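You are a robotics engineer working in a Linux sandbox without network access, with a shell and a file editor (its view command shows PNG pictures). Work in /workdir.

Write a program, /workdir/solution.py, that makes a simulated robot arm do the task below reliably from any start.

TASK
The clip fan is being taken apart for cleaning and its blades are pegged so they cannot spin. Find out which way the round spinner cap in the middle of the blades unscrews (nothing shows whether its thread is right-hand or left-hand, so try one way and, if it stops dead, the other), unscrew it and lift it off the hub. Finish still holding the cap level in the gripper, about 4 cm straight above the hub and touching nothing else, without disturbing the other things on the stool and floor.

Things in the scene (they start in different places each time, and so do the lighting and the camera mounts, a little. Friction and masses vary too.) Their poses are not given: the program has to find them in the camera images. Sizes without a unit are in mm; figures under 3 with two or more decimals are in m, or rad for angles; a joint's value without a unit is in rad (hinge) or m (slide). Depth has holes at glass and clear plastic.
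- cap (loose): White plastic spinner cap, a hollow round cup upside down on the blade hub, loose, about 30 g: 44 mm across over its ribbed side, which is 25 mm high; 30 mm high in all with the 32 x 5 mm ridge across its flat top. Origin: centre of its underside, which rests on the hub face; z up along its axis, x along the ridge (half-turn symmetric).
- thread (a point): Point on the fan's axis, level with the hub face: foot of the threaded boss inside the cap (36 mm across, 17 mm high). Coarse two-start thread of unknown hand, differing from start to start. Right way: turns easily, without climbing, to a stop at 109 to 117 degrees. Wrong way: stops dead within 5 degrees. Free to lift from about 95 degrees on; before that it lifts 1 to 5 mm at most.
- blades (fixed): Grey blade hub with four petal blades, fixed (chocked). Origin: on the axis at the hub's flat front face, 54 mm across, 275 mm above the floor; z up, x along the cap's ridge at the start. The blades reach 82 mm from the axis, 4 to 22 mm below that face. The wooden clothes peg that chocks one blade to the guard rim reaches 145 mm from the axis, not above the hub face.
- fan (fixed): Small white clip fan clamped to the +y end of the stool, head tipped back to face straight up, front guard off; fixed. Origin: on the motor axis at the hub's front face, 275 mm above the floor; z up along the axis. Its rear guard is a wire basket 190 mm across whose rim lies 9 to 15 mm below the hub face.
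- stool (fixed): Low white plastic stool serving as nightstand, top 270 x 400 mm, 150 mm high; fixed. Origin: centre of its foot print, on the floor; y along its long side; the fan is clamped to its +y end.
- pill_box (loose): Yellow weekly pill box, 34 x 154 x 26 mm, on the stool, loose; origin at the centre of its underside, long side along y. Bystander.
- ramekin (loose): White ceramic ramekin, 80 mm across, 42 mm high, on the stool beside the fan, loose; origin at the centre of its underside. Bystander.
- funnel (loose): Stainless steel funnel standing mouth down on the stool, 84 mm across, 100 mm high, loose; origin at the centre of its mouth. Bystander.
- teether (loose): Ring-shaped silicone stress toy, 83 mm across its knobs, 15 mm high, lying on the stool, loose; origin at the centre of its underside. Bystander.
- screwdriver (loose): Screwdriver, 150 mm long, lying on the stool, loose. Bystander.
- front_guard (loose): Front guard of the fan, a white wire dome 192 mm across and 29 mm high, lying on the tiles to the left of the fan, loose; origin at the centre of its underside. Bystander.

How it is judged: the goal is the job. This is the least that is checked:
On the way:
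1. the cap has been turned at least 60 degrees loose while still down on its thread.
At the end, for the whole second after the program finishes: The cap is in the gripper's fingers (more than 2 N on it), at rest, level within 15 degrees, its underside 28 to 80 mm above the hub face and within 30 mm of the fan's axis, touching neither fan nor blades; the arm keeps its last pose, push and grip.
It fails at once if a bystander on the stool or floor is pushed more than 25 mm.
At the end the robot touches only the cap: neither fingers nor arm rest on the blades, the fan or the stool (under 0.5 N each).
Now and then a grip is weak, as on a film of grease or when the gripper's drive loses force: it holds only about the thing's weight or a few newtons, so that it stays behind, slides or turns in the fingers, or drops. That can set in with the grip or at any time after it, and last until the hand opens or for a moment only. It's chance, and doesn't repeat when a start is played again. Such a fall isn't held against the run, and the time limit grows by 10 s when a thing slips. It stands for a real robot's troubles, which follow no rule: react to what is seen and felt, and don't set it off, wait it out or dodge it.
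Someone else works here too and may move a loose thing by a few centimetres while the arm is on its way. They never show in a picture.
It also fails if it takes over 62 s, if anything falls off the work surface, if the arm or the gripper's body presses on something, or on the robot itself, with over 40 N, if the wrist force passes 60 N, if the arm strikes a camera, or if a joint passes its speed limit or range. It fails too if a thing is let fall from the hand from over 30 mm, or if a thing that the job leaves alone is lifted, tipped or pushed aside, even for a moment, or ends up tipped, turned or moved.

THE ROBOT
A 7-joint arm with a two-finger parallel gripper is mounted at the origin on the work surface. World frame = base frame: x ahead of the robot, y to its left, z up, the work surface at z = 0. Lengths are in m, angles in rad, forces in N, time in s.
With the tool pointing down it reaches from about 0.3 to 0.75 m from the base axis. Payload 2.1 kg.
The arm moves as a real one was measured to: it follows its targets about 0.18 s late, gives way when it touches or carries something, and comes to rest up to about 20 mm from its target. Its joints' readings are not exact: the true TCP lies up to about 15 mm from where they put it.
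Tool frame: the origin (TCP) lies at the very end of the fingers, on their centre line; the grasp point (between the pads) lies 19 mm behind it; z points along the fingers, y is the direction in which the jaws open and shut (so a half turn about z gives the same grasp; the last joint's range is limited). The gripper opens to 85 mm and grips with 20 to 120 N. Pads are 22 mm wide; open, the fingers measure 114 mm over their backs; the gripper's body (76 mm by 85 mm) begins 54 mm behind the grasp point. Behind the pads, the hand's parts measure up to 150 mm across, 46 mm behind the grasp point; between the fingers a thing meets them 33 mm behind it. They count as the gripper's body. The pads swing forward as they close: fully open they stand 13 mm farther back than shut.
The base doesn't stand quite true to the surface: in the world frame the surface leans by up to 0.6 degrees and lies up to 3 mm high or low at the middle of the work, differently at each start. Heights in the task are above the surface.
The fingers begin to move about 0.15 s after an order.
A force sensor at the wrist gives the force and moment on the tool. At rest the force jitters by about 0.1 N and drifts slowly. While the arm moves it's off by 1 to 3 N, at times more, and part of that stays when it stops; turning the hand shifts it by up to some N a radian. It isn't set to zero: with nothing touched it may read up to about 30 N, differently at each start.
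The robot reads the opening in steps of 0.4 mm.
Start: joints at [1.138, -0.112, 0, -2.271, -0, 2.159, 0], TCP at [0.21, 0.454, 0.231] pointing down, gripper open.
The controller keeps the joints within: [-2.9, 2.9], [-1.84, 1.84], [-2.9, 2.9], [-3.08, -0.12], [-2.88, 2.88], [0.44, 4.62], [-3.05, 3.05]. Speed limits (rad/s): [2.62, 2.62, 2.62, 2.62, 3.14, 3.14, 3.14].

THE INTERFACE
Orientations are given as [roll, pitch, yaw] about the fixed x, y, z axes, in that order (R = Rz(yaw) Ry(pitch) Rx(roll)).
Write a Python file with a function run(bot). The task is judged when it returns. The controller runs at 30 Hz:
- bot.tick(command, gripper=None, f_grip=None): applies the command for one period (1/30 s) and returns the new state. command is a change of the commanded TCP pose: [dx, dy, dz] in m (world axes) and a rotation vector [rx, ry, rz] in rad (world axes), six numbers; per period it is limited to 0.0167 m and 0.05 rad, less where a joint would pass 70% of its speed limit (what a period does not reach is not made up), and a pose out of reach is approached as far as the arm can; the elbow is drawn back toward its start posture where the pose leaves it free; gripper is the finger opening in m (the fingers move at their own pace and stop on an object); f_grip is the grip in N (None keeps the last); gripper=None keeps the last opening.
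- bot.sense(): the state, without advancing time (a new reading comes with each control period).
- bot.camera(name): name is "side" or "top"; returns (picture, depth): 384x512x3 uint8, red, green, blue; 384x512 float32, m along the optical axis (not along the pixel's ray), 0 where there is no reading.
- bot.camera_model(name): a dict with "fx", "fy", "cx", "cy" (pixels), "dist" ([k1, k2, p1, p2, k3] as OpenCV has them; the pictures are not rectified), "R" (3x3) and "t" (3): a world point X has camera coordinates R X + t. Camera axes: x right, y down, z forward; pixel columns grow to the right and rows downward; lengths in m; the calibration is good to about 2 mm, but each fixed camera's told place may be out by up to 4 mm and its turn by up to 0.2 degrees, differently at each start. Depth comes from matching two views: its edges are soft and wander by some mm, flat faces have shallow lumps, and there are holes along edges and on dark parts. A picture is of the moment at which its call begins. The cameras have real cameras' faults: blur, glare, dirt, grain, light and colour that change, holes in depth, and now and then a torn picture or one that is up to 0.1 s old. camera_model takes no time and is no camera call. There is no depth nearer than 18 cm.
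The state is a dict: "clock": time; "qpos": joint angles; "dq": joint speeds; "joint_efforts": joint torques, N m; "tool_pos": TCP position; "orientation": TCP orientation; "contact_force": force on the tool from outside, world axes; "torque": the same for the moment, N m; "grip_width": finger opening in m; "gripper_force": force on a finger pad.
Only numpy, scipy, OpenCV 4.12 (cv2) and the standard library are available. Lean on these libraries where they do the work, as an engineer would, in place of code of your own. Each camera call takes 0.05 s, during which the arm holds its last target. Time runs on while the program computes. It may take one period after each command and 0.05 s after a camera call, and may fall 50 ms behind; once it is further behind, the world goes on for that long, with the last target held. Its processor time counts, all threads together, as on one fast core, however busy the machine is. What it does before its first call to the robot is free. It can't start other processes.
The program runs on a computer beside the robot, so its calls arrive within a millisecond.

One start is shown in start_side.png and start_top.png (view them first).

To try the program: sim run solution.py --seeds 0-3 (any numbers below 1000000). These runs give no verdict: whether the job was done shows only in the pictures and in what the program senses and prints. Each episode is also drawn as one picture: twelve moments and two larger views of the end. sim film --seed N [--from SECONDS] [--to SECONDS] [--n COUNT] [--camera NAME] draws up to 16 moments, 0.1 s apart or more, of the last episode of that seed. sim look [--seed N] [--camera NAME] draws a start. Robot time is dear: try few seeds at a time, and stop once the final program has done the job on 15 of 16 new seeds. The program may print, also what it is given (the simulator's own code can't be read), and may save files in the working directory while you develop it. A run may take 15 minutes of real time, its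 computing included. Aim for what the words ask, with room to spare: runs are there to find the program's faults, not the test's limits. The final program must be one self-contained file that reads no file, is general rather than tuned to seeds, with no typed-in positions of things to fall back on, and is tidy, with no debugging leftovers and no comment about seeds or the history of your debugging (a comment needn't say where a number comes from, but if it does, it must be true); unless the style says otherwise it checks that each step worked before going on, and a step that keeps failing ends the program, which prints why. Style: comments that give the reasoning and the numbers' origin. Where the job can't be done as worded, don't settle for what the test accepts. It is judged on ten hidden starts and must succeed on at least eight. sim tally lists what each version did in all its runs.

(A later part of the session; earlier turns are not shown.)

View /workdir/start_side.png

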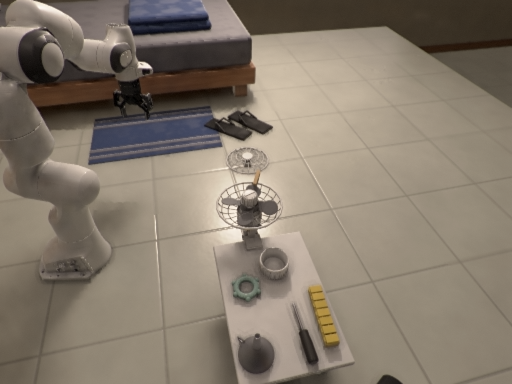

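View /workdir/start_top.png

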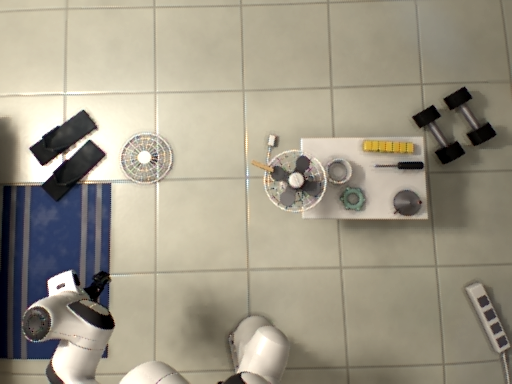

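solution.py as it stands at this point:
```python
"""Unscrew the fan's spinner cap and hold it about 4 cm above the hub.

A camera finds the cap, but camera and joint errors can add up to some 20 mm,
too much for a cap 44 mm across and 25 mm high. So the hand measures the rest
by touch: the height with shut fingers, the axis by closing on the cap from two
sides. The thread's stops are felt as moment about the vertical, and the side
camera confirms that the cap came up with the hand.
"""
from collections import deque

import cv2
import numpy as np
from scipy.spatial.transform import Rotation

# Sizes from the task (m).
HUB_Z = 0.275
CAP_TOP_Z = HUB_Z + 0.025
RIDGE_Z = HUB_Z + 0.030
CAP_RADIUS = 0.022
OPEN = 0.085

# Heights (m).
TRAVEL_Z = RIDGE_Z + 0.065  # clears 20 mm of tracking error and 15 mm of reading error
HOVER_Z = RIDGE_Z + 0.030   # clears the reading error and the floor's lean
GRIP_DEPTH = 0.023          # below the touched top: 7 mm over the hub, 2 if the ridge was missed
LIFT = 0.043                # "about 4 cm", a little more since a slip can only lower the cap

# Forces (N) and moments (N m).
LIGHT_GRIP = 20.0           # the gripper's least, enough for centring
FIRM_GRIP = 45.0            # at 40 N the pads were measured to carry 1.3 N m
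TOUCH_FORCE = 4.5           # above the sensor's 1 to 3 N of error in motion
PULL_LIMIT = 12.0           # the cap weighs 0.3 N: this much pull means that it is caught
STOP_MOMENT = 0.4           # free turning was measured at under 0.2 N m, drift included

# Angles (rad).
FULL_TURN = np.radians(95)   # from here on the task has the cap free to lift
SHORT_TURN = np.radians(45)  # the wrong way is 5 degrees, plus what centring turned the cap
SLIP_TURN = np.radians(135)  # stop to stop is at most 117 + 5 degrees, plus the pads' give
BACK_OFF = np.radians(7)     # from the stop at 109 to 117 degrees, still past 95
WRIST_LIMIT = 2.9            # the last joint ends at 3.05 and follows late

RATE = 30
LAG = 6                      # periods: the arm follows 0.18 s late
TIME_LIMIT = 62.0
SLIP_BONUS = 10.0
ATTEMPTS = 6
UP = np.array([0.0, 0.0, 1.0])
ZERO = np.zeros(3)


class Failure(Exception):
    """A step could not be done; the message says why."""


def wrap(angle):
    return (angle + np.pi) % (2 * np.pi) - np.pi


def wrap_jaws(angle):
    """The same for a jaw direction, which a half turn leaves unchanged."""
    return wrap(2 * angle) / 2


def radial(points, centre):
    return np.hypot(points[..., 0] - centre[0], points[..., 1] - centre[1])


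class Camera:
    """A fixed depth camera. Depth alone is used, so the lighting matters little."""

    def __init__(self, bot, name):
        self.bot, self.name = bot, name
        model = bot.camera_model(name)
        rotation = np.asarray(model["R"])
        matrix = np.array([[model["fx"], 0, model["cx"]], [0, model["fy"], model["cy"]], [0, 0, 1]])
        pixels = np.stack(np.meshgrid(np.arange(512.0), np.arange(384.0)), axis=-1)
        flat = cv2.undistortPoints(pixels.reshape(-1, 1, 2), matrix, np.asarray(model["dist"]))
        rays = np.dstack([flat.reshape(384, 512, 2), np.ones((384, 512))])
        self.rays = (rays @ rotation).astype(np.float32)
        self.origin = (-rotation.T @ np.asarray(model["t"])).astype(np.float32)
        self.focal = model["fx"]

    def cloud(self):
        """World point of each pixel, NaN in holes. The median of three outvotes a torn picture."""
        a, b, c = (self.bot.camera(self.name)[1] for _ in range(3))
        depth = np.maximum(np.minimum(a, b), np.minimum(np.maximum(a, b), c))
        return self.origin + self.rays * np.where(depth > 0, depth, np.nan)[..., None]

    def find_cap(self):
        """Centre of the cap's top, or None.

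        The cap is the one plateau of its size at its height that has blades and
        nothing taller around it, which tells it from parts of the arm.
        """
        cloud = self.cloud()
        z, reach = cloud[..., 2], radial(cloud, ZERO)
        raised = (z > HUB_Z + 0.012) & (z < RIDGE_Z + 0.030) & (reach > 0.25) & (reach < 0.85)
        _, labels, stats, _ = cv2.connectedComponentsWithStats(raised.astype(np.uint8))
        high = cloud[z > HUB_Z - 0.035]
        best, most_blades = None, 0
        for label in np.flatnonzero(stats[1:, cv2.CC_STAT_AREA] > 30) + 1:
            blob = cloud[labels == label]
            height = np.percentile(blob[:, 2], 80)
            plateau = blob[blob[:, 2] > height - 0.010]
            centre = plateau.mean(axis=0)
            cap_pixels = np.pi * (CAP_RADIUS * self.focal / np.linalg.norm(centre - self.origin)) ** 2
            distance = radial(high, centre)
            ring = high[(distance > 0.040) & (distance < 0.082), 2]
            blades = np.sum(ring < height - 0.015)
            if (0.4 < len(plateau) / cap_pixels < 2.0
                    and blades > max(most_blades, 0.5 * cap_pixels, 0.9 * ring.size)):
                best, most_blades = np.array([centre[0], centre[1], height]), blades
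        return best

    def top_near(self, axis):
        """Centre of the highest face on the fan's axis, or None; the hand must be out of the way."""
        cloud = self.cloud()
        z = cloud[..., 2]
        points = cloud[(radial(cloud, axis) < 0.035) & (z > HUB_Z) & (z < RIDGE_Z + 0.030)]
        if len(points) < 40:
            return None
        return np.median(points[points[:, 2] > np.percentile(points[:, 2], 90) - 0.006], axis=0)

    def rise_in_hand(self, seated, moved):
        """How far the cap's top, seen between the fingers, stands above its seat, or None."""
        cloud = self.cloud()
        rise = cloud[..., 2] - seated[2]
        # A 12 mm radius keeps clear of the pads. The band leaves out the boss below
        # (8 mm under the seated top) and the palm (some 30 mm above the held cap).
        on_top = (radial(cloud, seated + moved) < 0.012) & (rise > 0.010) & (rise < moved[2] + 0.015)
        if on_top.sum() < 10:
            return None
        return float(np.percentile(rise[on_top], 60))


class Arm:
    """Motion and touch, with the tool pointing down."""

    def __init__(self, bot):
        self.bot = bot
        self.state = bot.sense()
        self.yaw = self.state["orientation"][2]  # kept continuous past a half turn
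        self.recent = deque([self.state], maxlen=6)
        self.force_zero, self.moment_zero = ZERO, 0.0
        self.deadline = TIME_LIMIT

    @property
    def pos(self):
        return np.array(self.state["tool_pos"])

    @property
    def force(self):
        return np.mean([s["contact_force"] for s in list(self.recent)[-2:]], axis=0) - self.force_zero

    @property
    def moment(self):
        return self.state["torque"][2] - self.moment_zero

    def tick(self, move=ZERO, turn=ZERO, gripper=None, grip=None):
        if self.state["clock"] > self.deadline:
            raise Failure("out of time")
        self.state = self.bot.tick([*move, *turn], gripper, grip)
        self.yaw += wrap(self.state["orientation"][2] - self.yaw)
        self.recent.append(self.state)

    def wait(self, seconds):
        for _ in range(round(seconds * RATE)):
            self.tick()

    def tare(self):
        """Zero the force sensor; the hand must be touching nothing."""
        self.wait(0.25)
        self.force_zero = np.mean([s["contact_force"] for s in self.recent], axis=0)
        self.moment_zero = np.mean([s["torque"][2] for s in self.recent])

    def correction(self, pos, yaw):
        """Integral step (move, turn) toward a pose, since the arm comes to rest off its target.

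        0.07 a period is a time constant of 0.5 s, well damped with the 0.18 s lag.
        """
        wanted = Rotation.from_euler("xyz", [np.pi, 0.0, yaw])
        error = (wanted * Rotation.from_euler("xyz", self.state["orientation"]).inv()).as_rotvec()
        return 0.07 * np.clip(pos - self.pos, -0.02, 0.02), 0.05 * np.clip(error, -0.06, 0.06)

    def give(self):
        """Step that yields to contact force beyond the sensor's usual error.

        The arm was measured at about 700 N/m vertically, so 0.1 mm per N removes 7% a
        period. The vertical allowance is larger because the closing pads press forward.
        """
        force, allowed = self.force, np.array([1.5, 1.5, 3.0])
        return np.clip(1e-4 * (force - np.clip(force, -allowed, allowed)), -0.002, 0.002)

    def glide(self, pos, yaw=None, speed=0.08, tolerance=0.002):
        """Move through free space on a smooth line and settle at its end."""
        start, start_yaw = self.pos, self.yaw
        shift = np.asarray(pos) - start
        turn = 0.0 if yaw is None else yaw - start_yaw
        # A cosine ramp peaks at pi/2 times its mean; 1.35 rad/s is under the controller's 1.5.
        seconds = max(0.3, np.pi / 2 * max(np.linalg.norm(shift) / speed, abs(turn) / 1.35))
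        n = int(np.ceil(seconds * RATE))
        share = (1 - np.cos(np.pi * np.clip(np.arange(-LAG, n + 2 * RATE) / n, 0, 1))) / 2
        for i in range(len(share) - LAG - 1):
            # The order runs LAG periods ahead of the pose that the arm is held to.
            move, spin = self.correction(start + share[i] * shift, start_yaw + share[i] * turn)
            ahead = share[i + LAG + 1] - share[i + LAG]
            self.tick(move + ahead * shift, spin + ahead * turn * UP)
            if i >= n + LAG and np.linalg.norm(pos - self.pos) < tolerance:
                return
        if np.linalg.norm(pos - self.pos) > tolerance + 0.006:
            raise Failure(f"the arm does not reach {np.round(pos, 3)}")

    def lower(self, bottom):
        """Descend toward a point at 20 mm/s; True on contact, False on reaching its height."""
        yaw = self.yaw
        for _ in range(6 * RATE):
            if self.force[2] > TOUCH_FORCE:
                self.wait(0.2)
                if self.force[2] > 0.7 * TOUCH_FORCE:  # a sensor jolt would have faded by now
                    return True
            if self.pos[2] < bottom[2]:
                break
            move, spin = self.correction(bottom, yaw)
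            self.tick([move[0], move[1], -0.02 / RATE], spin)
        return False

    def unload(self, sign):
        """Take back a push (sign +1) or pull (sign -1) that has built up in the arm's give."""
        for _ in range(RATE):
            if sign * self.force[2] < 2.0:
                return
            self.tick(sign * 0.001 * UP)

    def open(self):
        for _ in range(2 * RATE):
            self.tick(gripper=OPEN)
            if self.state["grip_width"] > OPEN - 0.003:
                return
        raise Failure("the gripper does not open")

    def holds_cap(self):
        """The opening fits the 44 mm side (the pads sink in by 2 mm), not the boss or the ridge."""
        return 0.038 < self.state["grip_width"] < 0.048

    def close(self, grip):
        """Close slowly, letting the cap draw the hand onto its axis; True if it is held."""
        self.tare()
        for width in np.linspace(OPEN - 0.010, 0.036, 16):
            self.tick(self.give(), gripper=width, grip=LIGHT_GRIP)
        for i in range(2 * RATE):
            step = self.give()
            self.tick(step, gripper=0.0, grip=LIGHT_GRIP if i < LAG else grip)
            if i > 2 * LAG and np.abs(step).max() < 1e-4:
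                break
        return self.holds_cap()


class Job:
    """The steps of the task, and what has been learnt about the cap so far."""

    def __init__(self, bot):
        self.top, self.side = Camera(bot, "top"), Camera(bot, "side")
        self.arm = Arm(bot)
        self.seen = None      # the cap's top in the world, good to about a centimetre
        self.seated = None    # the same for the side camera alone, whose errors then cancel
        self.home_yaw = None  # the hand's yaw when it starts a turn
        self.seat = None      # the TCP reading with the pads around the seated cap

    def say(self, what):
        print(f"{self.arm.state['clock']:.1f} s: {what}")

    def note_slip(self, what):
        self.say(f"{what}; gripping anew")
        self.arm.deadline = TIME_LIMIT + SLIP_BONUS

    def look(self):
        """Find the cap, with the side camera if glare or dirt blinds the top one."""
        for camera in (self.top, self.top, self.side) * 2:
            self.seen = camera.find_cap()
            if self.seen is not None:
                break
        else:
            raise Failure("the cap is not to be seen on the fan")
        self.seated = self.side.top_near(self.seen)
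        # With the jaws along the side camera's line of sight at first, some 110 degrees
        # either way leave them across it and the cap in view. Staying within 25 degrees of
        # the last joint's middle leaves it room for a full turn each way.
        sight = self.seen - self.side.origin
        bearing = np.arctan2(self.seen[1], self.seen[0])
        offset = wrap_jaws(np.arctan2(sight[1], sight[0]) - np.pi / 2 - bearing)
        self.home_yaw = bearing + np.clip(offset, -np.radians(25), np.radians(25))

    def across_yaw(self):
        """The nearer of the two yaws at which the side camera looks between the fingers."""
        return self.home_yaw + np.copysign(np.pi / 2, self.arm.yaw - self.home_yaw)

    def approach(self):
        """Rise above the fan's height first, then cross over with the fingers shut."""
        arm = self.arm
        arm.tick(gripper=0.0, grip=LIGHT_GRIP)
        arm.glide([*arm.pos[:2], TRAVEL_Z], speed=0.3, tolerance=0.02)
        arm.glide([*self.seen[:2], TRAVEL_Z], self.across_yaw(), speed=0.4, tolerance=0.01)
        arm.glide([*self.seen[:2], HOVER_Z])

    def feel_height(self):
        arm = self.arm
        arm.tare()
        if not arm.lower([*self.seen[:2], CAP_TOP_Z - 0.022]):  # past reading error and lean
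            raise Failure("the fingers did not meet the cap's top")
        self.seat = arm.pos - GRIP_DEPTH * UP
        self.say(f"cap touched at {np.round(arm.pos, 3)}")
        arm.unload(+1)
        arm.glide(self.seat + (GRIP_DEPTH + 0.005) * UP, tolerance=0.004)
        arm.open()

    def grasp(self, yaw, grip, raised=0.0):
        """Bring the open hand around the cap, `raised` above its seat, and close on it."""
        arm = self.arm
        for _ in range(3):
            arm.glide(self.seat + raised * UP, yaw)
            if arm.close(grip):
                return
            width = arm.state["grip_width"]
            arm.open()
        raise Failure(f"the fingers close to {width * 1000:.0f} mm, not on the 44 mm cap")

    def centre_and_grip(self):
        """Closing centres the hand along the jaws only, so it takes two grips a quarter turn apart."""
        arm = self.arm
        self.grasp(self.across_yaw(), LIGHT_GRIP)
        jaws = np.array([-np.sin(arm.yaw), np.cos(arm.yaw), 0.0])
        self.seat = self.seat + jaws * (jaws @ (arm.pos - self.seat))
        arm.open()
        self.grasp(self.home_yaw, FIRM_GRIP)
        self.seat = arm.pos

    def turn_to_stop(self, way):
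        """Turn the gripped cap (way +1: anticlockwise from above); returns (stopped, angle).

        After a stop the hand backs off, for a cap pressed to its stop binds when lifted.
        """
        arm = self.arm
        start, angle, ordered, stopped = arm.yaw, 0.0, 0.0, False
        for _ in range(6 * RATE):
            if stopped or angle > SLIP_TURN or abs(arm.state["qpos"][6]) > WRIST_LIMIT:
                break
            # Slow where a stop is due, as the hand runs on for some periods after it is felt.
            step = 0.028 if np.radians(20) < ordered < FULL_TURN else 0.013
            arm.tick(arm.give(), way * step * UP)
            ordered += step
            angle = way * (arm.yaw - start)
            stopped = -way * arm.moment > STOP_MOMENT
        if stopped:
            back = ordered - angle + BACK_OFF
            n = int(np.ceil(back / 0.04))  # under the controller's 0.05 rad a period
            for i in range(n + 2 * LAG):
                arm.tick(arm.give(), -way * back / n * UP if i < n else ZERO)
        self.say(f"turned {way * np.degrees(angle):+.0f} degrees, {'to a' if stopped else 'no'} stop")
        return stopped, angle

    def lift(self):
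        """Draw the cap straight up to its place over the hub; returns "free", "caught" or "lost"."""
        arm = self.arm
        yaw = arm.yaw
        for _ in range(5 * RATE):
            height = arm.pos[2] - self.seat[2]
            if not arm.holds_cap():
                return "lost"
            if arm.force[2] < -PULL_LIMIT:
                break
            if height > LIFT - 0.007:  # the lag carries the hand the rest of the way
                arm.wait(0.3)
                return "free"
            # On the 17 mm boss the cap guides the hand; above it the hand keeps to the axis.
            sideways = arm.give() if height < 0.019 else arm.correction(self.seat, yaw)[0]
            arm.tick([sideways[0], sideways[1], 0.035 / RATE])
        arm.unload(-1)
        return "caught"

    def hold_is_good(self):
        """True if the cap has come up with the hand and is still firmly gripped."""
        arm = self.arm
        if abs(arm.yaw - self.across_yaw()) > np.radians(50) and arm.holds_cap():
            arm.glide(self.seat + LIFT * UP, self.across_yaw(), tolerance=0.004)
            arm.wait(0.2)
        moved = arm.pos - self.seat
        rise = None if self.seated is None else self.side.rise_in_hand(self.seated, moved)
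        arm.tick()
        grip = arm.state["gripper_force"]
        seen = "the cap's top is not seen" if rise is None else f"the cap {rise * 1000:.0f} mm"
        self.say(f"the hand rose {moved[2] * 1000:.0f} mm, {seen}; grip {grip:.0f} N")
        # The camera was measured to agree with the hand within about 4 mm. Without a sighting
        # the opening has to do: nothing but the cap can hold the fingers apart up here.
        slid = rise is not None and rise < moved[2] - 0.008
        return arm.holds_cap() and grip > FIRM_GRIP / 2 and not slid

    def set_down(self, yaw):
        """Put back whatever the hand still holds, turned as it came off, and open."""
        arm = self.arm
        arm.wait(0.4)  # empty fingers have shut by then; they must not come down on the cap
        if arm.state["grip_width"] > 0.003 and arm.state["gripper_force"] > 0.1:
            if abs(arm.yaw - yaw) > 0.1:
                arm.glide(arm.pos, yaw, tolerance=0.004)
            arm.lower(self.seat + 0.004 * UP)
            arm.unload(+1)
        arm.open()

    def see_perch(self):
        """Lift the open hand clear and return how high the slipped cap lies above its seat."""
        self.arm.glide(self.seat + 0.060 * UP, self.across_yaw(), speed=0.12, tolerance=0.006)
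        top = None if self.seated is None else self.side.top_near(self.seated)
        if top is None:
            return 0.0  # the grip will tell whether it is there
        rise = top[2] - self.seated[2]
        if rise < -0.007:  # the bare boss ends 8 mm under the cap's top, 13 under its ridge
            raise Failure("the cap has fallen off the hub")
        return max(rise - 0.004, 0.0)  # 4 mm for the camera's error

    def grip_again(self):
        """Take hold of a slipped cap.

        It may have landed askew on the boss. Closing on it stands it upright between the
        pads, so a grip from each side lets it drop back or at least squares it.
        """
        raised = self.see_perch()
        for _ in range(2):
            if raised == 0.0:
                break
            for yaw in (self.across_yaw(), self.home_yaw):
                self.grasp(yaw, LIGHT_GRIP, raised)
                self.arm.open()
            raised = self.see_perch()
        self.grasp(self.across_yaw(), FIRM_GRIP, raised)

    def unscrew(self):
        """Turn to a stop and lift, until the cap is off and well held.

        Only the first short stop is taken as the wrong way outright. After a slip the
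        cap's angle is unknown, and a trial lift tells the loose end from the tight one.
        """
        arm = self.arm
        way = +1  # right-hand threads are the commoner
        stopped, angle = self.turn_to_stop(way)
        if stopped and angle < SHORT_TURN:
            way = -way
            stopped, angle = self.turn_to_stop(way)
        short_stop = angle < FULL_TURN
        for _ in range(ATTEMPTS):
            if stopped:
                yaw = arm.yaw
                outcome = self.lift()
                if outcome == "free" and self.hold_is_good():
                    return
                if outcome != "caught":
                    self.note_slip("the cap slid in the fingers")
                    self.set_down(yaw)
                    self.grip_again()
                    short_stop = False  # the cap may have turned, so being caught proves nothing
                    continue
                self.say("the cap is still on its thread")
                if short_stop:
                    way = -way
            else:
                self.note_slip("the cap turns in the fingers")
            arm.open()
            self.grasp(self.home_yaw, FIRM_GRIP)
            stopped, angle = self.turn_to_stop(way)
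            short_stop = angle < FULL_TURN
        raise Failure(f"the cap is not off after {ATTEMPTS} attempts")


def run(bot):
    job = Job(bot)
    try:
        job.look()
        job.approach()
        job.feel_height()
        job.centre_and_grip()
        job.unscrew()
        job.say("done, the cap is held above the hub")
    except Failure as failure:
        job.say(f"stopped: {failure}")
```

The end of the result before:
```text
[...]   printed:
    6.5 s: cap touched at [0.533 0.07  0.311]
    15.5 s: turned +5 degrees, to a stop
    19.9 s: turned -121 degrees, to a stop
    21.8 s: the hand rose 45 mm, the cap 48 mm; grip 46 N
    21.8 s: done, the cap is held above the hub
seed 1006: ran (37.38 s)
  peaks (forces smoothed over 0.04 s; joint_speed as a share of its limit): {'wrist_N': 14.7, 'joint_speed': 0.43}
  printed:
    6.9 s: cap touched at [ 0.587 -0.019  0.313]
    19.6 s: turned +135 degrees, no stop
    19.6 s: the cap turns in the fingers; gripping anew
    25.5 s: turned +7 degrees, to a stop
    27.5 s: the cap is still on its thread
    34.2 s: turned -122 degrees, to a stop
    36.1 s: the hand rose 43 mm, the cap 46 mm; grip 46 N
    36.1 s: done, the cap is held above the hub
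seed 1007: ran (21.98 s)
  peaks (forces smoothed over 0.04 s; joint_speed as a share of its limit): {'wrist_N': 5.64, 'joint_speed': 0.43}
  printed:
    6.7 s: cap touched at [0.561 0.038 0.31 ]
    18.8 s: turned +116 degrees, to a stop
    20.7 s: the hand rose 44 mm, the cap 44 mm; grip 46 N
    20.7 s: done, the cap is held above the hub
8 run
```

```bash
cd /workdir; python pl.py data/r57480.pkl o.png 13 22; python pl.py data/r59051.pkl o2.png 12 22
```

View /workdir/o.png

View /workdir/o2.png

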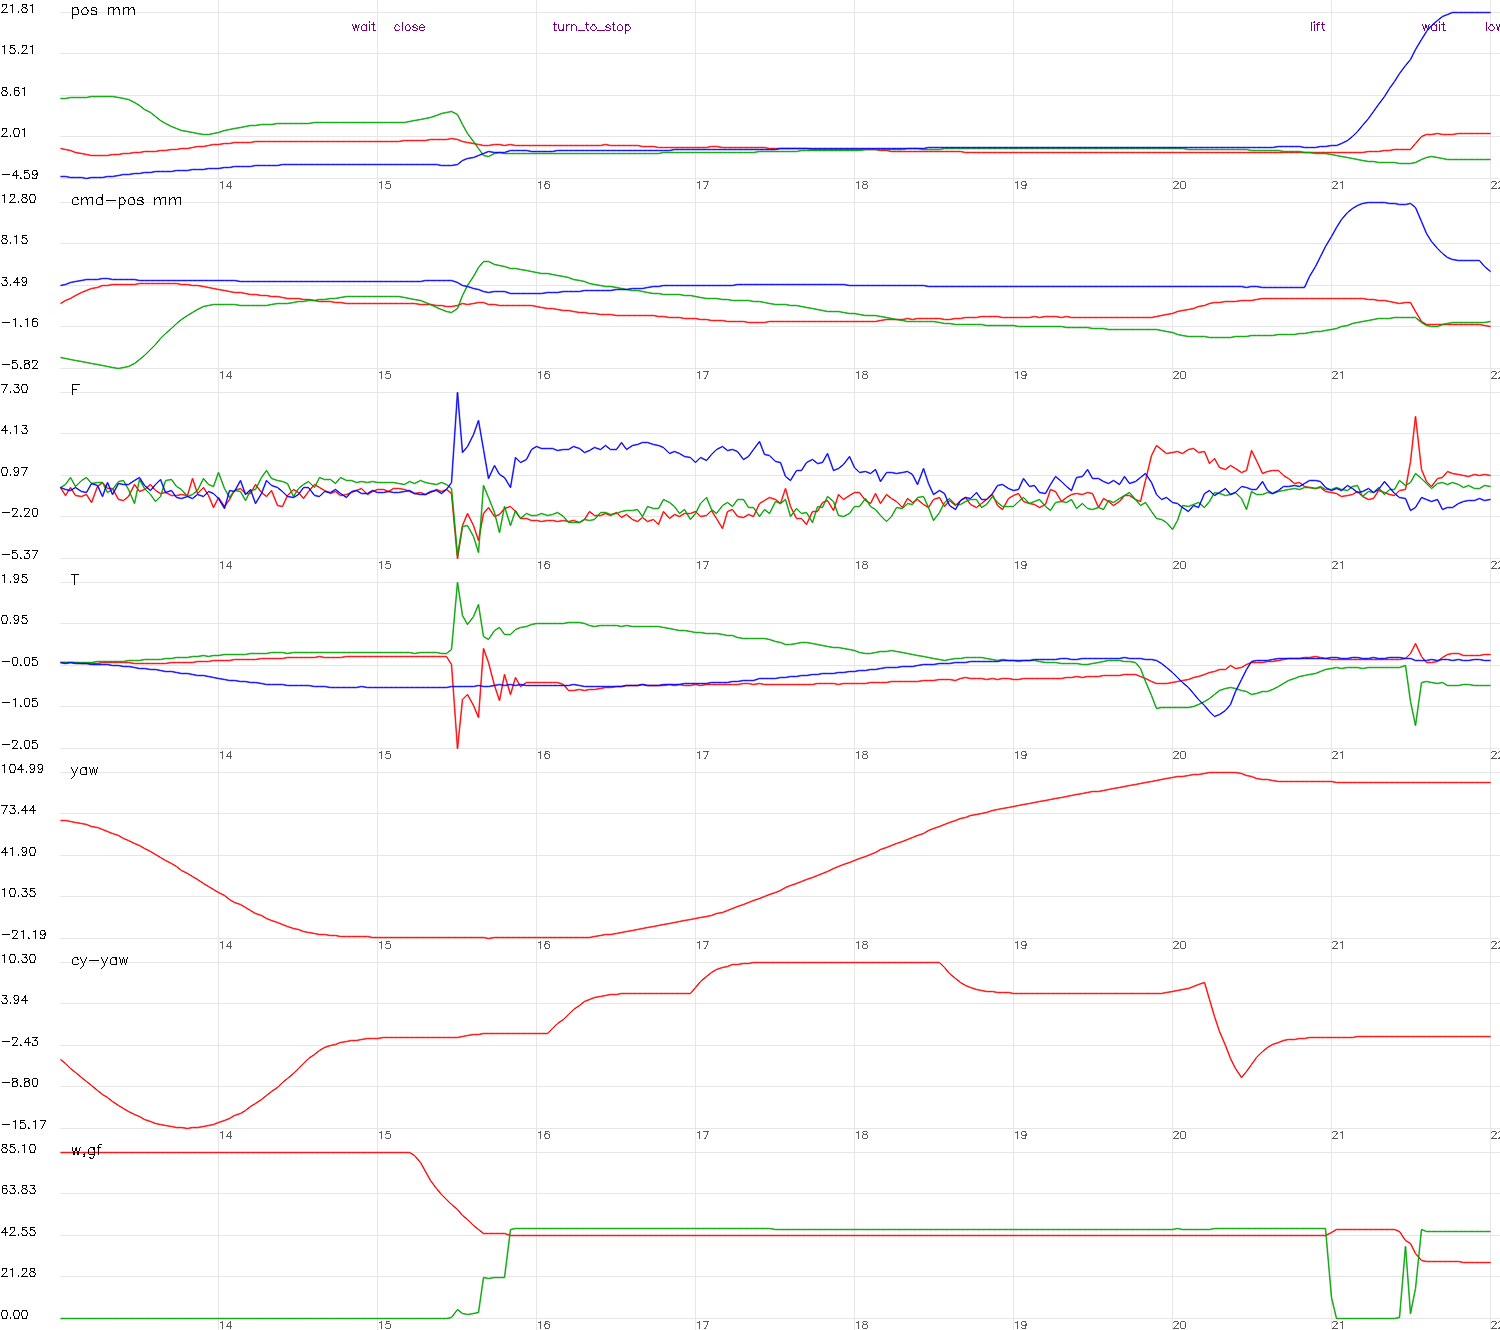

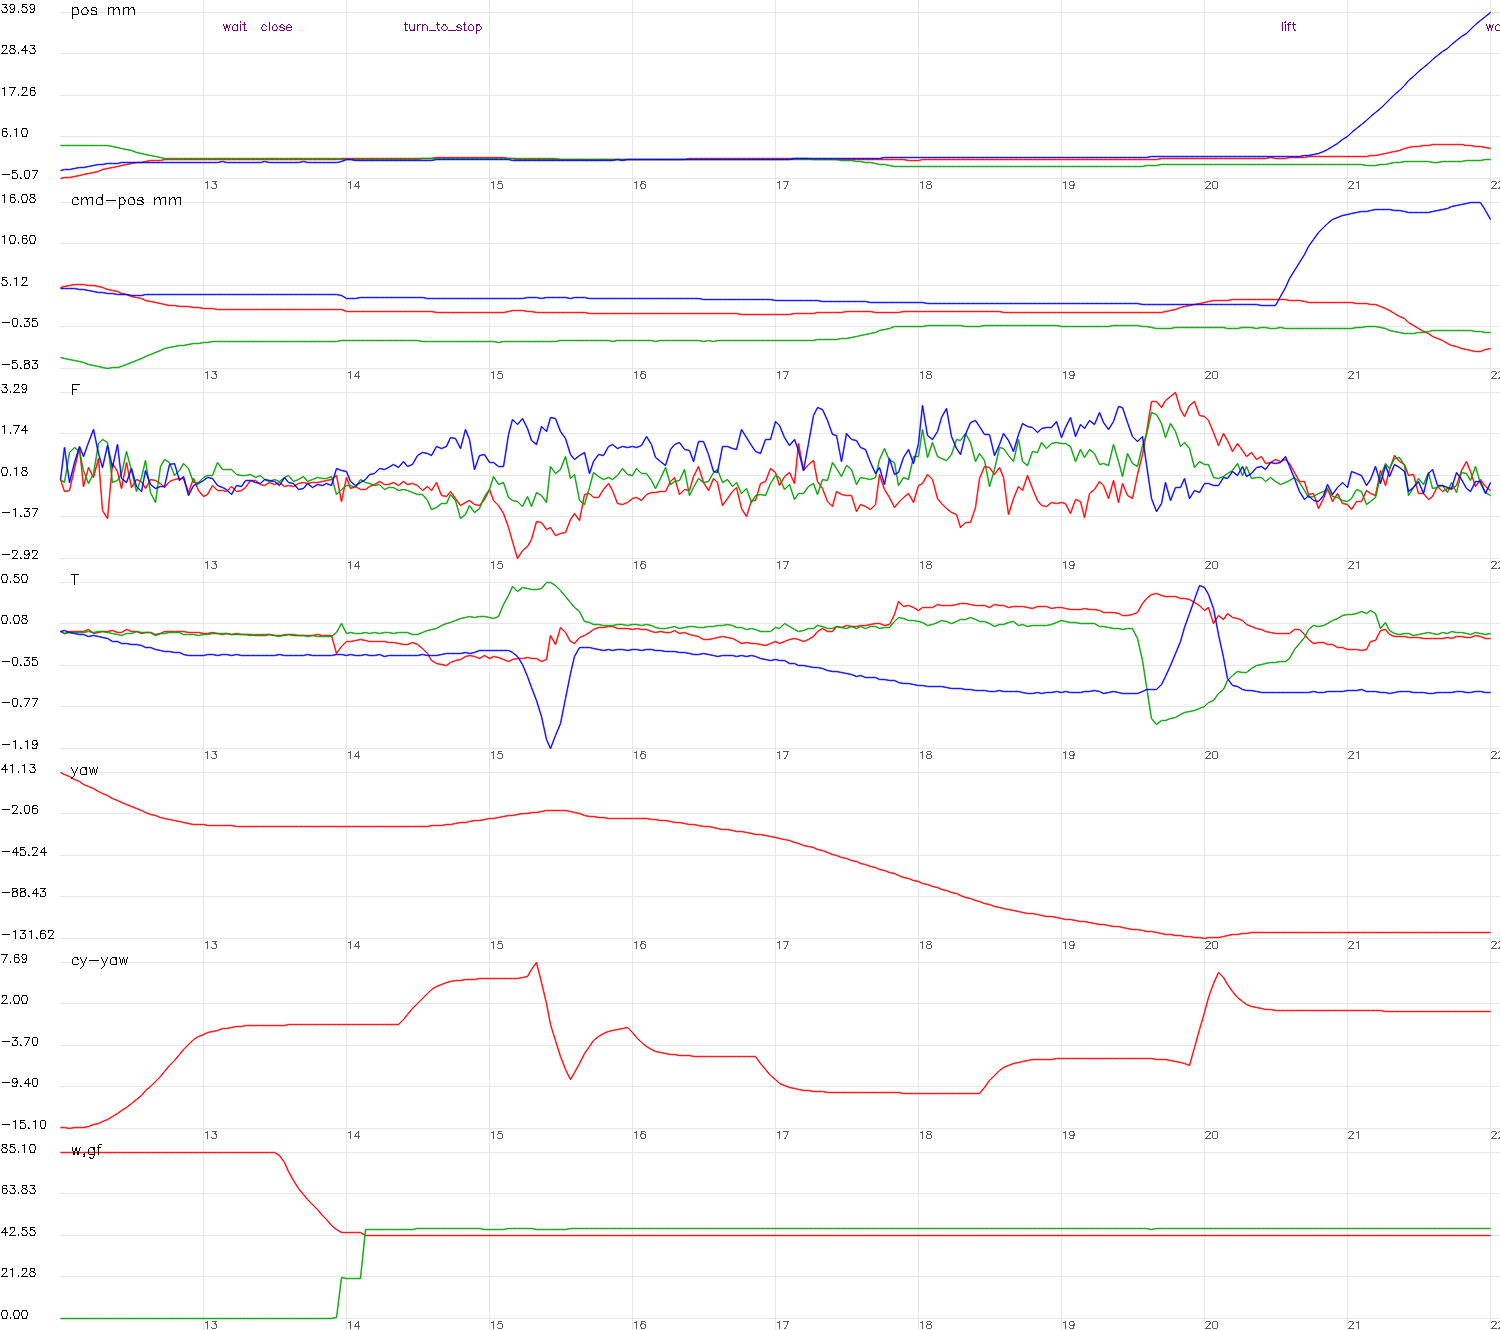

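```bash
cd /workdir; python - <<'E'
import pickle,glob,numpy as np
for f in glob.glob('data/r*.pkl'):
    log=pickle.load(open(f,'rb'))[0]
    i=[k for k,l in enumerate(log) if l['tag']=='turn_to_stop']
    y=np.unwrap([l['orientation'][2] for l in log]);T=np.array([l['torque'][2] for l in log])
    F=np.array([l['contact_force'] for l in log])
    print(f,round(max(abs(T[k]-T[k-12]) for k in i if .6<abs(y[k]-y[i[0]])<1.6),2), round(max(abs(T[k]-T[k-12]) for k in i),2), (F[-3:].mean(0)-F[i[0]-36:i[0]-32].mean(0)).round(1))
s=open('solution.py').read()
def r(a,b):
    global s
    assert s.count(a)==1,a
    s=s.replace(a,b)
r("STOP_MOMENT = 0.4           # free turning was measured at under 0.2 N m, drift included","STOP_MOMENT = 0.4           # rise within 0.4 s; in free turning it was measured at under 0.2")
r("self.force_zero, self.moment_zero = ZERO, 0.0","self.force_zero = ZERO")
r('''self.state["torque"][2] - self.moment_zero''','''self.state["torque"][2]''')
r('''        self.moment_zero = np.mean([s["torque"][2] for s in self.recent])\n''','')
r('''        After a stop the hand backs off, for a cap pressed to its stop binds when lifted.
''','''        The moment's zero shifts as the hand turns (up to 0.4 N m a radian was measured), so a
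        stop is told by a sudden rise. After it the hand backs off, for a cap pressed to its
        stop binds when lifted.
''')
r('''0.0, 0.0, False
''','''0.0, 0.0, False
        moments = deque([arm.moment], maxlen=round(0.4 * RATE))
''')
r('''            stopped = -way * arm.moment > STOP_MOMENT
''','''            stopped = way * (moments[0] - arm.moment) > STOP_MOMENT
            moments.append(arm.moment)
''')
r('''tolerance=0.004)
            arm.lower(self.seat''','''tolerance=0.004)
            arm.tare()  # turning has shifted the zero
            arm.lower(self.seat''')
r('"""Zero the force sensor; the hand must be touching nothing."""','"""Zero the force reading; the hand must be pressing on nothing."""')
open('solution.py','w').write(s)
E
sim run solution.py --seeds 2000-2007 | grep -v drawn
```

```text
data/r59885.pkl 0.03 0.69 [ 0.3  0.2 -0. ]
data/r60863.pkl 0.04 0.83 [-0.2  0.4  0. ]
data/r60772.pkl 0.02 0.65 [-0.1 -0.2 -0.3]
data/r59439.pkl 0.02 0.75 [-0.1 -0.4 -0.1]
data/r60427.pkl 0.1 0.81 [-0.4 -0.2 -0.3]
data/r57883.pkl 0.02 0.68 [ 0.1  0.2 -0.2]
data/r60174.pkl 0.05 0.79 [-0.5 -0.2 -0.3]
data/r57480.pkl 0.15 1.38 [-0.3 -0.3  0. ]
data/r59836.pkl 0.02 0.79 [ 0.4 -0.3 -0.4]
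data/r59996.pkl 0.04 0.94 [ 0.   0.5 -0.5]
data/r59051.pkl 0.11 1.08 [ 0.  -0.3  0.5]
data/r60150.pkl 0.04 0.78 [ 0.  -0.2  0.2]
seed 2000: ran (23.25 s)
  peaks (forces smoothed over 0.04 s; joint_speed as a share of its limit): {'wrist_N': 5.57, 'joint_speed': 0.42}
  printed:
    6.6 s: cap touched at [0.578 0.004 0.315]
    15.6 s: turned +7 degrees, to a stop
    20.1 s: turned -121 degrees, to a stop
    21.9 s: the hand rose 44 mm, the cap 45 mm; grip 46 N
    21.9 s: done, the cap is held above the hub
seed 2001: ran (22.67 s, 0.05 s of it while the program computed)
  peaks (forces smoothed over 0.04 s; joint_speed as a share of its limit): {'wrist_N': 7.32, 'joint_speed': 0.43}
  printed:
    7.3 s: cap touched at [ 0.504 -0.126  0.31 ]
    19.5 s: turned +118 degrees, to a stop
    21.4 s: the hand rose 44 mm, the cap 43 mm; grip 46 N
    21.4 s: done, the cap is held above the hub
seed 2002: ran (23.95 s)
  peaks (forces smoothed over 0.04 s; joint_speed as a share of its limit): {'wrist_N': 7.24, 'joint_speed': 0.41}
  printed:
    7.2 s: cap touched at [0.637 0.083 0.314]
    16.4 s: turned +10 degrees, to a stop
    20.7 s: turned -121 degrees, to a stop
    22.6 s: the hand rose 45 mm, the cap 46 mm; grip 46 N
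    22.6 s: done, the cap is held above the hub
seed 2003: ran (23.45 s)
  peaks (forces smoothed over 0.04 s; joint_speed as a share of its limit): {'wrist_N': 6.51, 'joint_speed': 0.42}
  printed:
    6.7 s: cap touched at [0.518 0.066 0.308]
    15.8 s: turned +11 degrees, to a stop
    20.2 s: turned -122 degrees, to a stop
    22.1 s: the hand rose 44 mm, the cap 45 mm; grip 46 N
    22.1 s: done, the cap is held above the hub
seed 2004: ran (22.48 s)
  peaks (forces smoothed over 0.04 s; joint_speed as a share of its limit): {'wrist_N': 5.22, 'joint_speed': 0.43}
  printed:
    7.0 s: cap touched at [ 0.56  -0.104  0.314]
    19.3 s: turned +120 degrees, to a stop
    21.2 s: the hand rose 45 mm, the cap 43 mm; grip 46 N
    21.2 s: done, the cap is held above the hub
seed 2005: ran (23.78 s)
  peaks (forces smoothed over 0.04 s; joint_speed as a share of its limit): {'wrist_N': 6.23, 'joint_speed': 0.43}
  printed:
    7.1 s: cap touched at [ 0.509 -0.059  0.31 ]
    16.1 s: turned +8 degrees, to a stop
    20.6 s: turned -122 degrees, to a stop
    22.5 s: the hand rose 44 mm, the cap 45 mm; grip 46 N
    22.5 s: done, the cap is held above the hub
seed 2006: ran (23.68 s)
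  peaks (forces smoothed over 0.04 s; joint_speed as a share of its limit): {'wrist_N': 5.39, 'joint_speed': 0.41}
  printed:
    7.0 s: cap touched at [ 0.595 -0.025  0.31 ]
    16.1 s: turned +8 degrees, to a stop
    20.5 s: turned -122 degrees, to a stop
    22.4 s: the hand rose 44 mm, the cap 48 mm; grip 46 N
    22.4 s: done, the cap is held above the hub
seed 2007: ran (22.43 s, 0.05 s of it while the program computed)
  peaks (forces smoothed over 0.04 s; joint_speed as a share of its limit): {'wrist_N': 6.04, 'joint_speed': 0.43}
  printed:
    7.0 s: cap touched at [ 0.555 -0.051  0.312]
    19.2 s: turned +121 degrees, to a stop
    21.1 s: the hand rose 44 mm, the cap 45 mm; grip 46 N
    21.1 s: done, the cap is held above the hub
8 run
```

```bash
cd /workdir; cat > inj_rej.txt <<'E'

_h=Job.hold_is_good
def _once(self):
    r=_h(self)
    if not hasattr(self,'n'): self.n=1;return False
    return r
Job.hold_is_good=_once
E
cat solution.py wrap.txt inj_rej.txt > dev.py; sim run dev.py --seeds 12-13 | grep -v drawn; sim tally | tail -4
```

```text
seed 12: ran (33.0 s)
  peaks (forces smoothed over 0.04 s; joint_speed as a share of its limit): {'wrist_N': 5.5, 'joint_speed': 0.43}
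  printed:
    6.4 s: cap touched at [0.563 0.082 0.313]
    15.6 s: turned +10 degrees, to a stop
    20.0 s: turned -121 degrees, to a stop
    21.9 s: the hand rose 44 mm, the cap 46 mm; grip 47 N
    21.9 s: the cap slid in the fingers; gripping anew
    31.6 s: the hand rose 44 mm, the cap 47 mm; grip 46 N
    31.6 s: done, the cap is held above the hub
    log 59697
seed 13: ran (32.87 s)
  peaks (forces smoothed over 0.04 s; joint_speed as a share of its limit): {'wrist_N': 6.84, 'joint_speed': 0.41}
  printed:
    6.5 s: cap touched at [0.593 0.06  0.313]
    15.5 s: turned +9 degrees, to a stop
    19.9 s: turned -122 degrees, to a stop
    21.8 s: the hand rose 44 mm, the cap 46 mm; grip 46 N
    21.8 s: the cap slid in the fingers; gripping anew
    31.4 s: the hand rose 44 mm, the cap 45 mm; grip 46 N
    31.4 s: done, the cap is held above the hub
    log 59902
2 run
version 9, dev.py: 1 runs, on seeds 11; peak wrist force 7 N, highest fall 0 mm, largest shift of a thing to be left alone 0 mm
version 10, solution.py: 8 runs, on seeds 1000-1007; peak wrist force 15 N, highest fall 0 mm, largest shift of a thing to be left alone 0 mm
version 11, solution.py as it stands: 8 runs, on seeds 2000-2007; peak wrist force 7 N, highest fall 0 mm, largest shift of a thing to be left alone 0 mm
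version 12, dev.py: 2 runs, on seeds 12-13; peak wrist force 7 N, highest fall 0 mm, largest shift of a thing to be left alone 0 mm
```

```bash
cd /workdir; sim run solution.py --seeds 2008-2015; sim tally; awk 'length>110' solution.py
```

```text
seed 2008: ran (22.92 s)
  peaks (forces smoothed over 0.04 s; joint_speed as a share of its limit): {'wrist_N': 6.09, 'joint_speed': 0.41}
  printed:
    7.6 s: cap touched at [0.627 0.    0.31 ]
    19.8 s: turned +119 degrees, to a stop
    21.6 s: the hand rose 43 mm, the cap 44 mm; grip 46 N
    21.6 s: done, the cap is held above the hub
seed 2009: ran (23.42 s)
  peaks (forces smoothed over 0.04 s; joint_speed as a share of its limit): {'wrist_N': 7.84, 'joint_speed': 0.42}
  printed:
    6.8 s: cap touched at [ 0.533 -0.011  0.31 ]
    15.8 s: turned +8 degrees, to a stop
    20.2 s: turned -122 degrees, to a stop
    22.1 s: the hand rose 44 mm, the cap 43 mm; grip 46 N
    22.1 s: done, the cap is held above the hub
seed 2010: ran (24.02 s)
  peaks (forces smoothed over 0.04 s; joint_speed as a share of its limit): {'wrist_N': 8.45, 'joint_speed': 0.41}
  printed:
    7.1 s: cap touched at [ 0.579 -0.022  0.307]
    16.4 s: turned +10 degrees, to a stop
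    20.8 s: turned -121 degrees, to a stop
    22.7 s: the hand rose 44 mm, the cap 45 mm; grip 48 N
    22.7 s: done, the cap is held above the hub
seed 2011: ran (24.45 s)
  peaks (forces smoothed over 0.04 s; joint_speed as a share of its limit): {'wrist_N': 5.69, 'joint_speed': 0.41}
  printed:
    7.8 s: cap touched at [ 0.618 -0.118  0.312]
    16.9 s: turned +9 degrees, to a stop
    21.3 s: turned -122 degrees, to a stop
    23.1 s: the hand rose 43 mm, the cap 41 mm; grip 46 N
    23.1 s: done, the cap is held above the hub
seed 2012: ran (23.58 s)
  peaks (forces smoothed over 0.04 s; joint_speed as a share of its limit): {'wrist_N': 6.76, 'joint_speed': 0.41}
  printed:
    7.9 s: cap touched at [ 0.58  -0.162  0.313]
    20.4 s: turned +122 degrees, to a stop
    22.3 s: the hand rose 43 mm, the cap 46 mm; grip 46 N
    22.3 s: done, the cap is held above the hub
seed 2013: ran (24.02 s)
  peaks (forces smoothed over 0.04 s; joint_speed as a share of its limit): {'wrist_N': 5.95, 'joint_speed': 0.43}
  printed:
    7.2 s: cap touched at [ 0.52  -0.112  0.314]
    16.4 s: turned +10 degrees, to a stop
    20.7 s: turned -121 degrees, to a stop
    22.7 s: the hand rose 45 mm, the cap 45 mm; grip 46 N
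    22.7 s: done, the cap is held above the hub
seed 2014: ran (24.22 s)
  peaks (forces smoothed over 0.04 s; joint_speed as a share of its limit): {'wrist_N': 8.17, 'joint_speed': 0.41}
  printed:
    7.7 s: cap touched at [0.602 0.012 0.312]
    16.7 s: turned +6 degrees, to a stop
    21.0 s: turned -121 degrees, to a stop
    22.9 s: the hand rose 44 mm, the cap 43 mm; grip 46 N
    22.9 s: done, the cap is held above the hub
seed 2015: ran (22.35 s)
  peaks (forces smoothed over 0.04 s; joint_speed as a share of its limit): {'wrist_N': 6.25, 'joint_speed': 0.43}
  printed:
    7.0 s: cap touched at [ 0.494 -0.13   0.311]
    19.1 s: turned +122 degrees, to a stop
    21.1 s: the hand rose 45 mm, the cap 43 mm; grip 46 N
    21.1 s: done, the cap is held above the hub
seed 2008 drawn, picture: /workdir/pics/film_72_2008.png
seed 2009 drawn, picture: /workdir/pics/film_72_2009.png
seed 2010 drawn, picture: /workdir/pics/film_72_2010.png
seed 2011 drawn, picture: /workdir/pics/film_72_2011.png
seed 2012 drawn, picture: /workdir/pics/film_72_2012.png
seed 2013 drawn, picture: /workdir/pics/film_72_2013.png
seed 2014 drawn, picture: /workdir/pics/film_72_2014.png
seed 2015 drawn, picture: /workdir/pics/film_72_2015.png
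8 run
version 1, probe.py: 4 runs, on seeds 0-3; peak wrist force 0 N, highest fall 0 mm, largest shift of a thing to be left alone 0 mm
version 2, exp1.py: 2 runs, on seeds 0-1; peak wrist force 11 N, highest fall 0 mm, largest shift of a thing to be left alone 0 mm
version 3, dev.py: 4 runs, on seeds 0-3; peak wrist force 8 N, highest fall 0 mm, largest shift of a thing to be left alone 0 mm
version 4, dev.py: 4 runs, on seeds 4-7; peak wrist force 11 N, highest fall 158 mm, largest shift of a thing to be left alone 0 mm
version 5, probe.py: 24 runs, on seeds 100-123; peak wrist force 0 N, highest fall 0 mm, largest shift of a thing to be left alone 0 mm
version 6, dev.py: 4 runs, on seeds 6-9; peak wrist force 7 N, highest fall 18 mm, largest shift of a thing to be left alone 0 mm
version 7, dev.py: 2 runs, on seeds 0-1; peak wrist force 15 N, highest fall 0 mm, largest shift of a thing to be left alone 0 mm
version 8, dev.py: 1 runs, on seeds 10; peak wrist force 7 N, highest fall 0 mm, largest shift of a thing to be left alone 0 mm
version 9, dev.py: 1 runs, on seeds 11; peak wrist force 7 N, highest fall 0 mm, largest shift of a thing to be left alone 0 mm
version 10, solution.py: 8 runs, on seeds 1000-1007; peak wrist force 15 N, highest fall 0 mm, largest shift of a thing to be left alone 0 mm
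version 11, solution.py as it stands: 16 runs, on seeds 2000-2015; peak wrist force 8 N, highest fall 0 mm, largest shift of a thing to be left alone 0 mm
version 12, dev.py: 2 runs, on seeds 12-13; peak wrist force 7 N, highest fall 0 mm, largest shift of a thing to be left alone 0 mm
```

```bash
cd /workdir; python - <<'E'
import cv2,glob,numpy as np
r=[]
for s in range(2000,2016):
    im=cv2.imread(glob.glob(f'pics/film_*_{s}.png')[0])[790:990,800:1000]
    im=cv2.resize(im,None,fx=2,fy=2,interpolation=cv2.INTER_CUBIC);im=cv2.convertScaleAbs(im,alpha=1.4);cv2.putText(im,str(s),(5,20),0,.6,(0,255,255));r.append(im)
cv2.imwrite('o.png',np.vstack([np.hstack(r[i:i+4]) for i in range(0,16,4)]))
E
mkdir -p dev; mv *.txt dev.py exp1.py probe.py d.py e.py f.py t.py v.py pl.py data o2.png o3.png dev/; rm -rf __pycache__; ls
```

View /workdir/o.png

```text
dev
o.png
pics
solution.py
start_side.png
start_top.png
```

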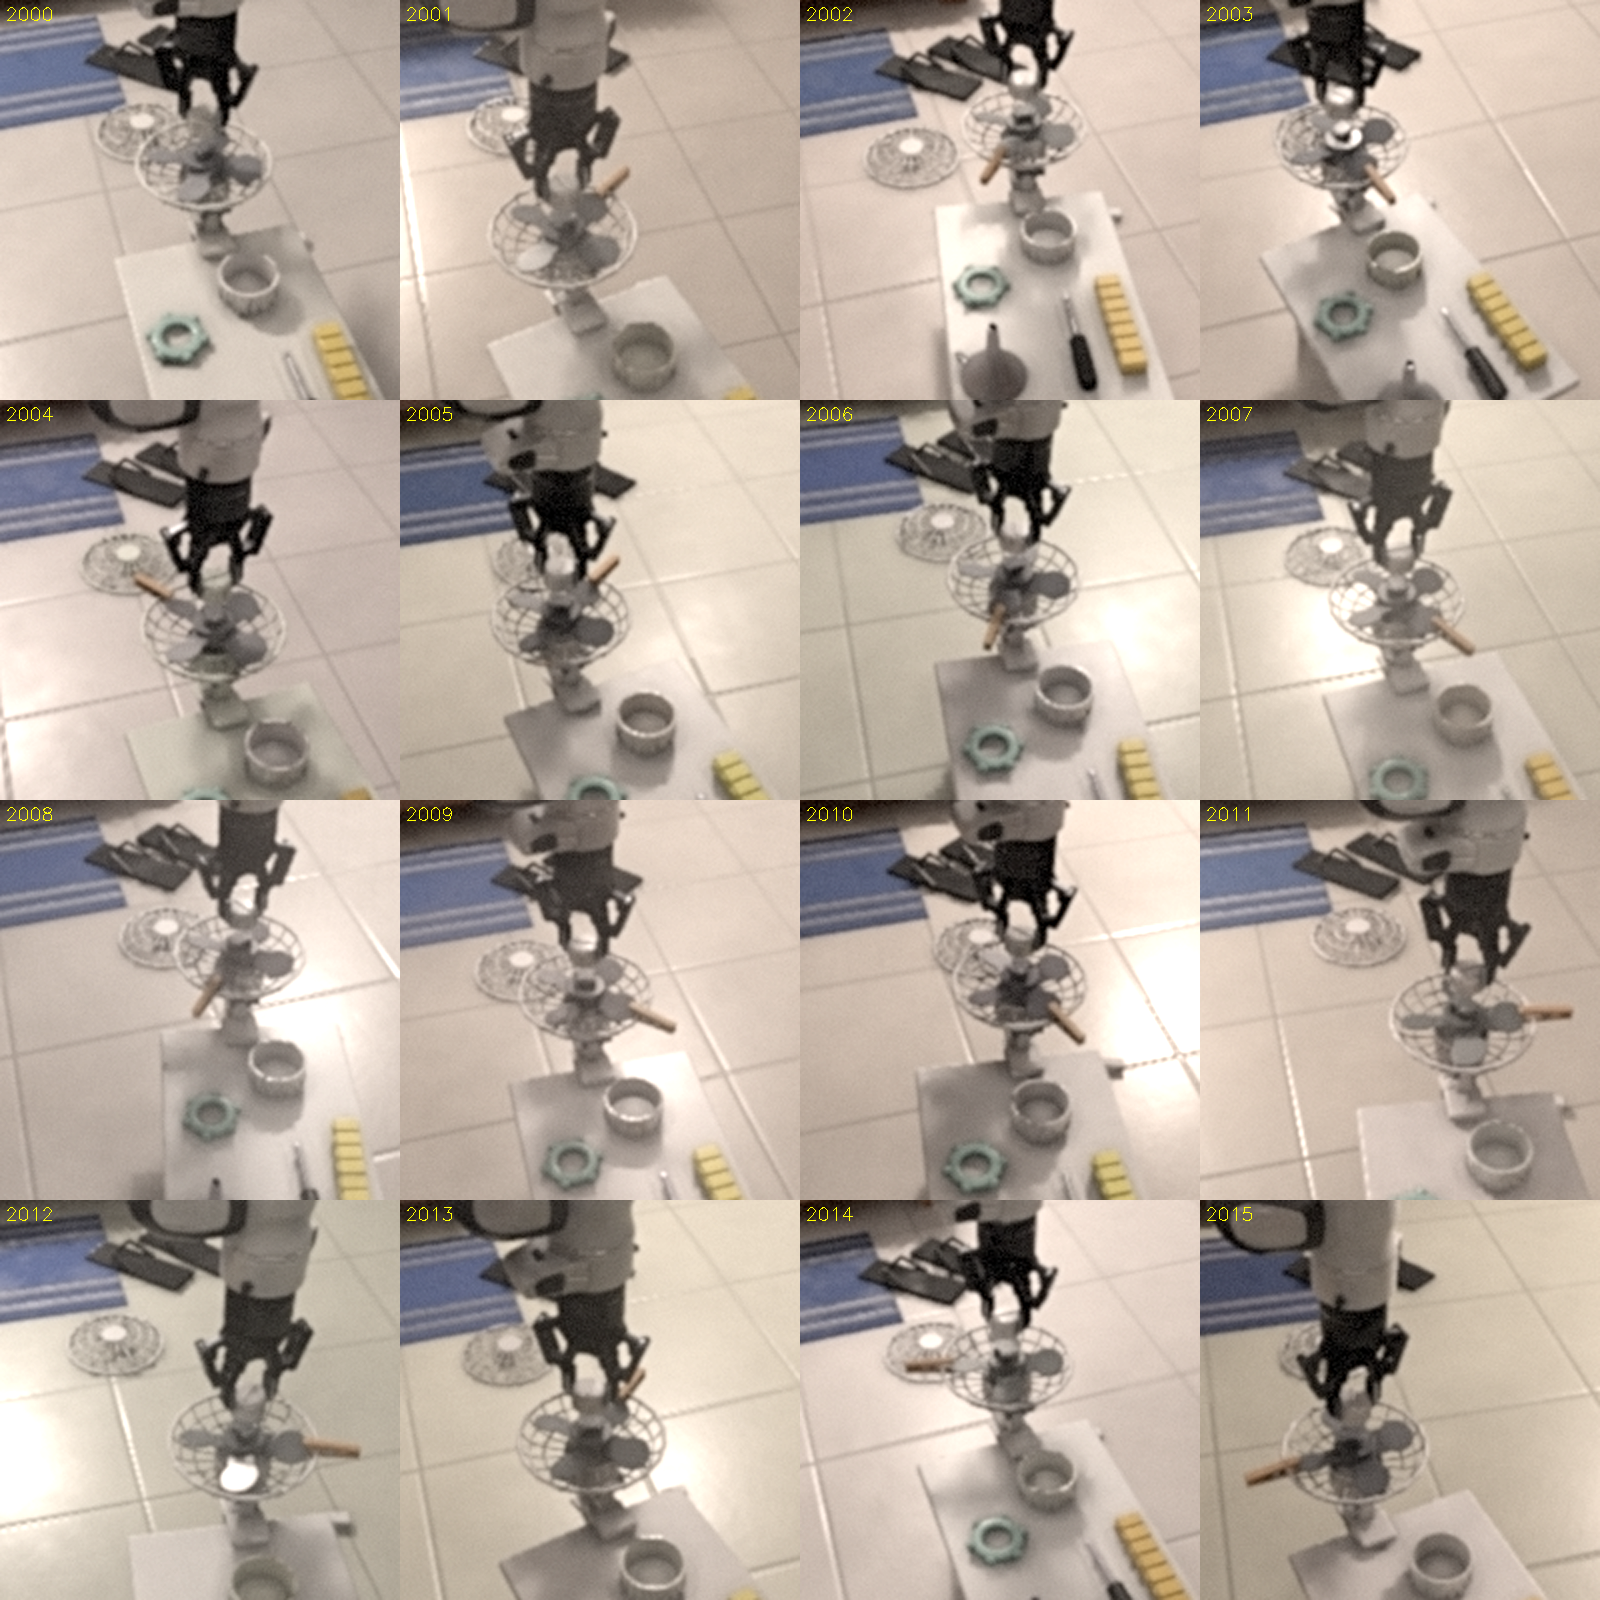

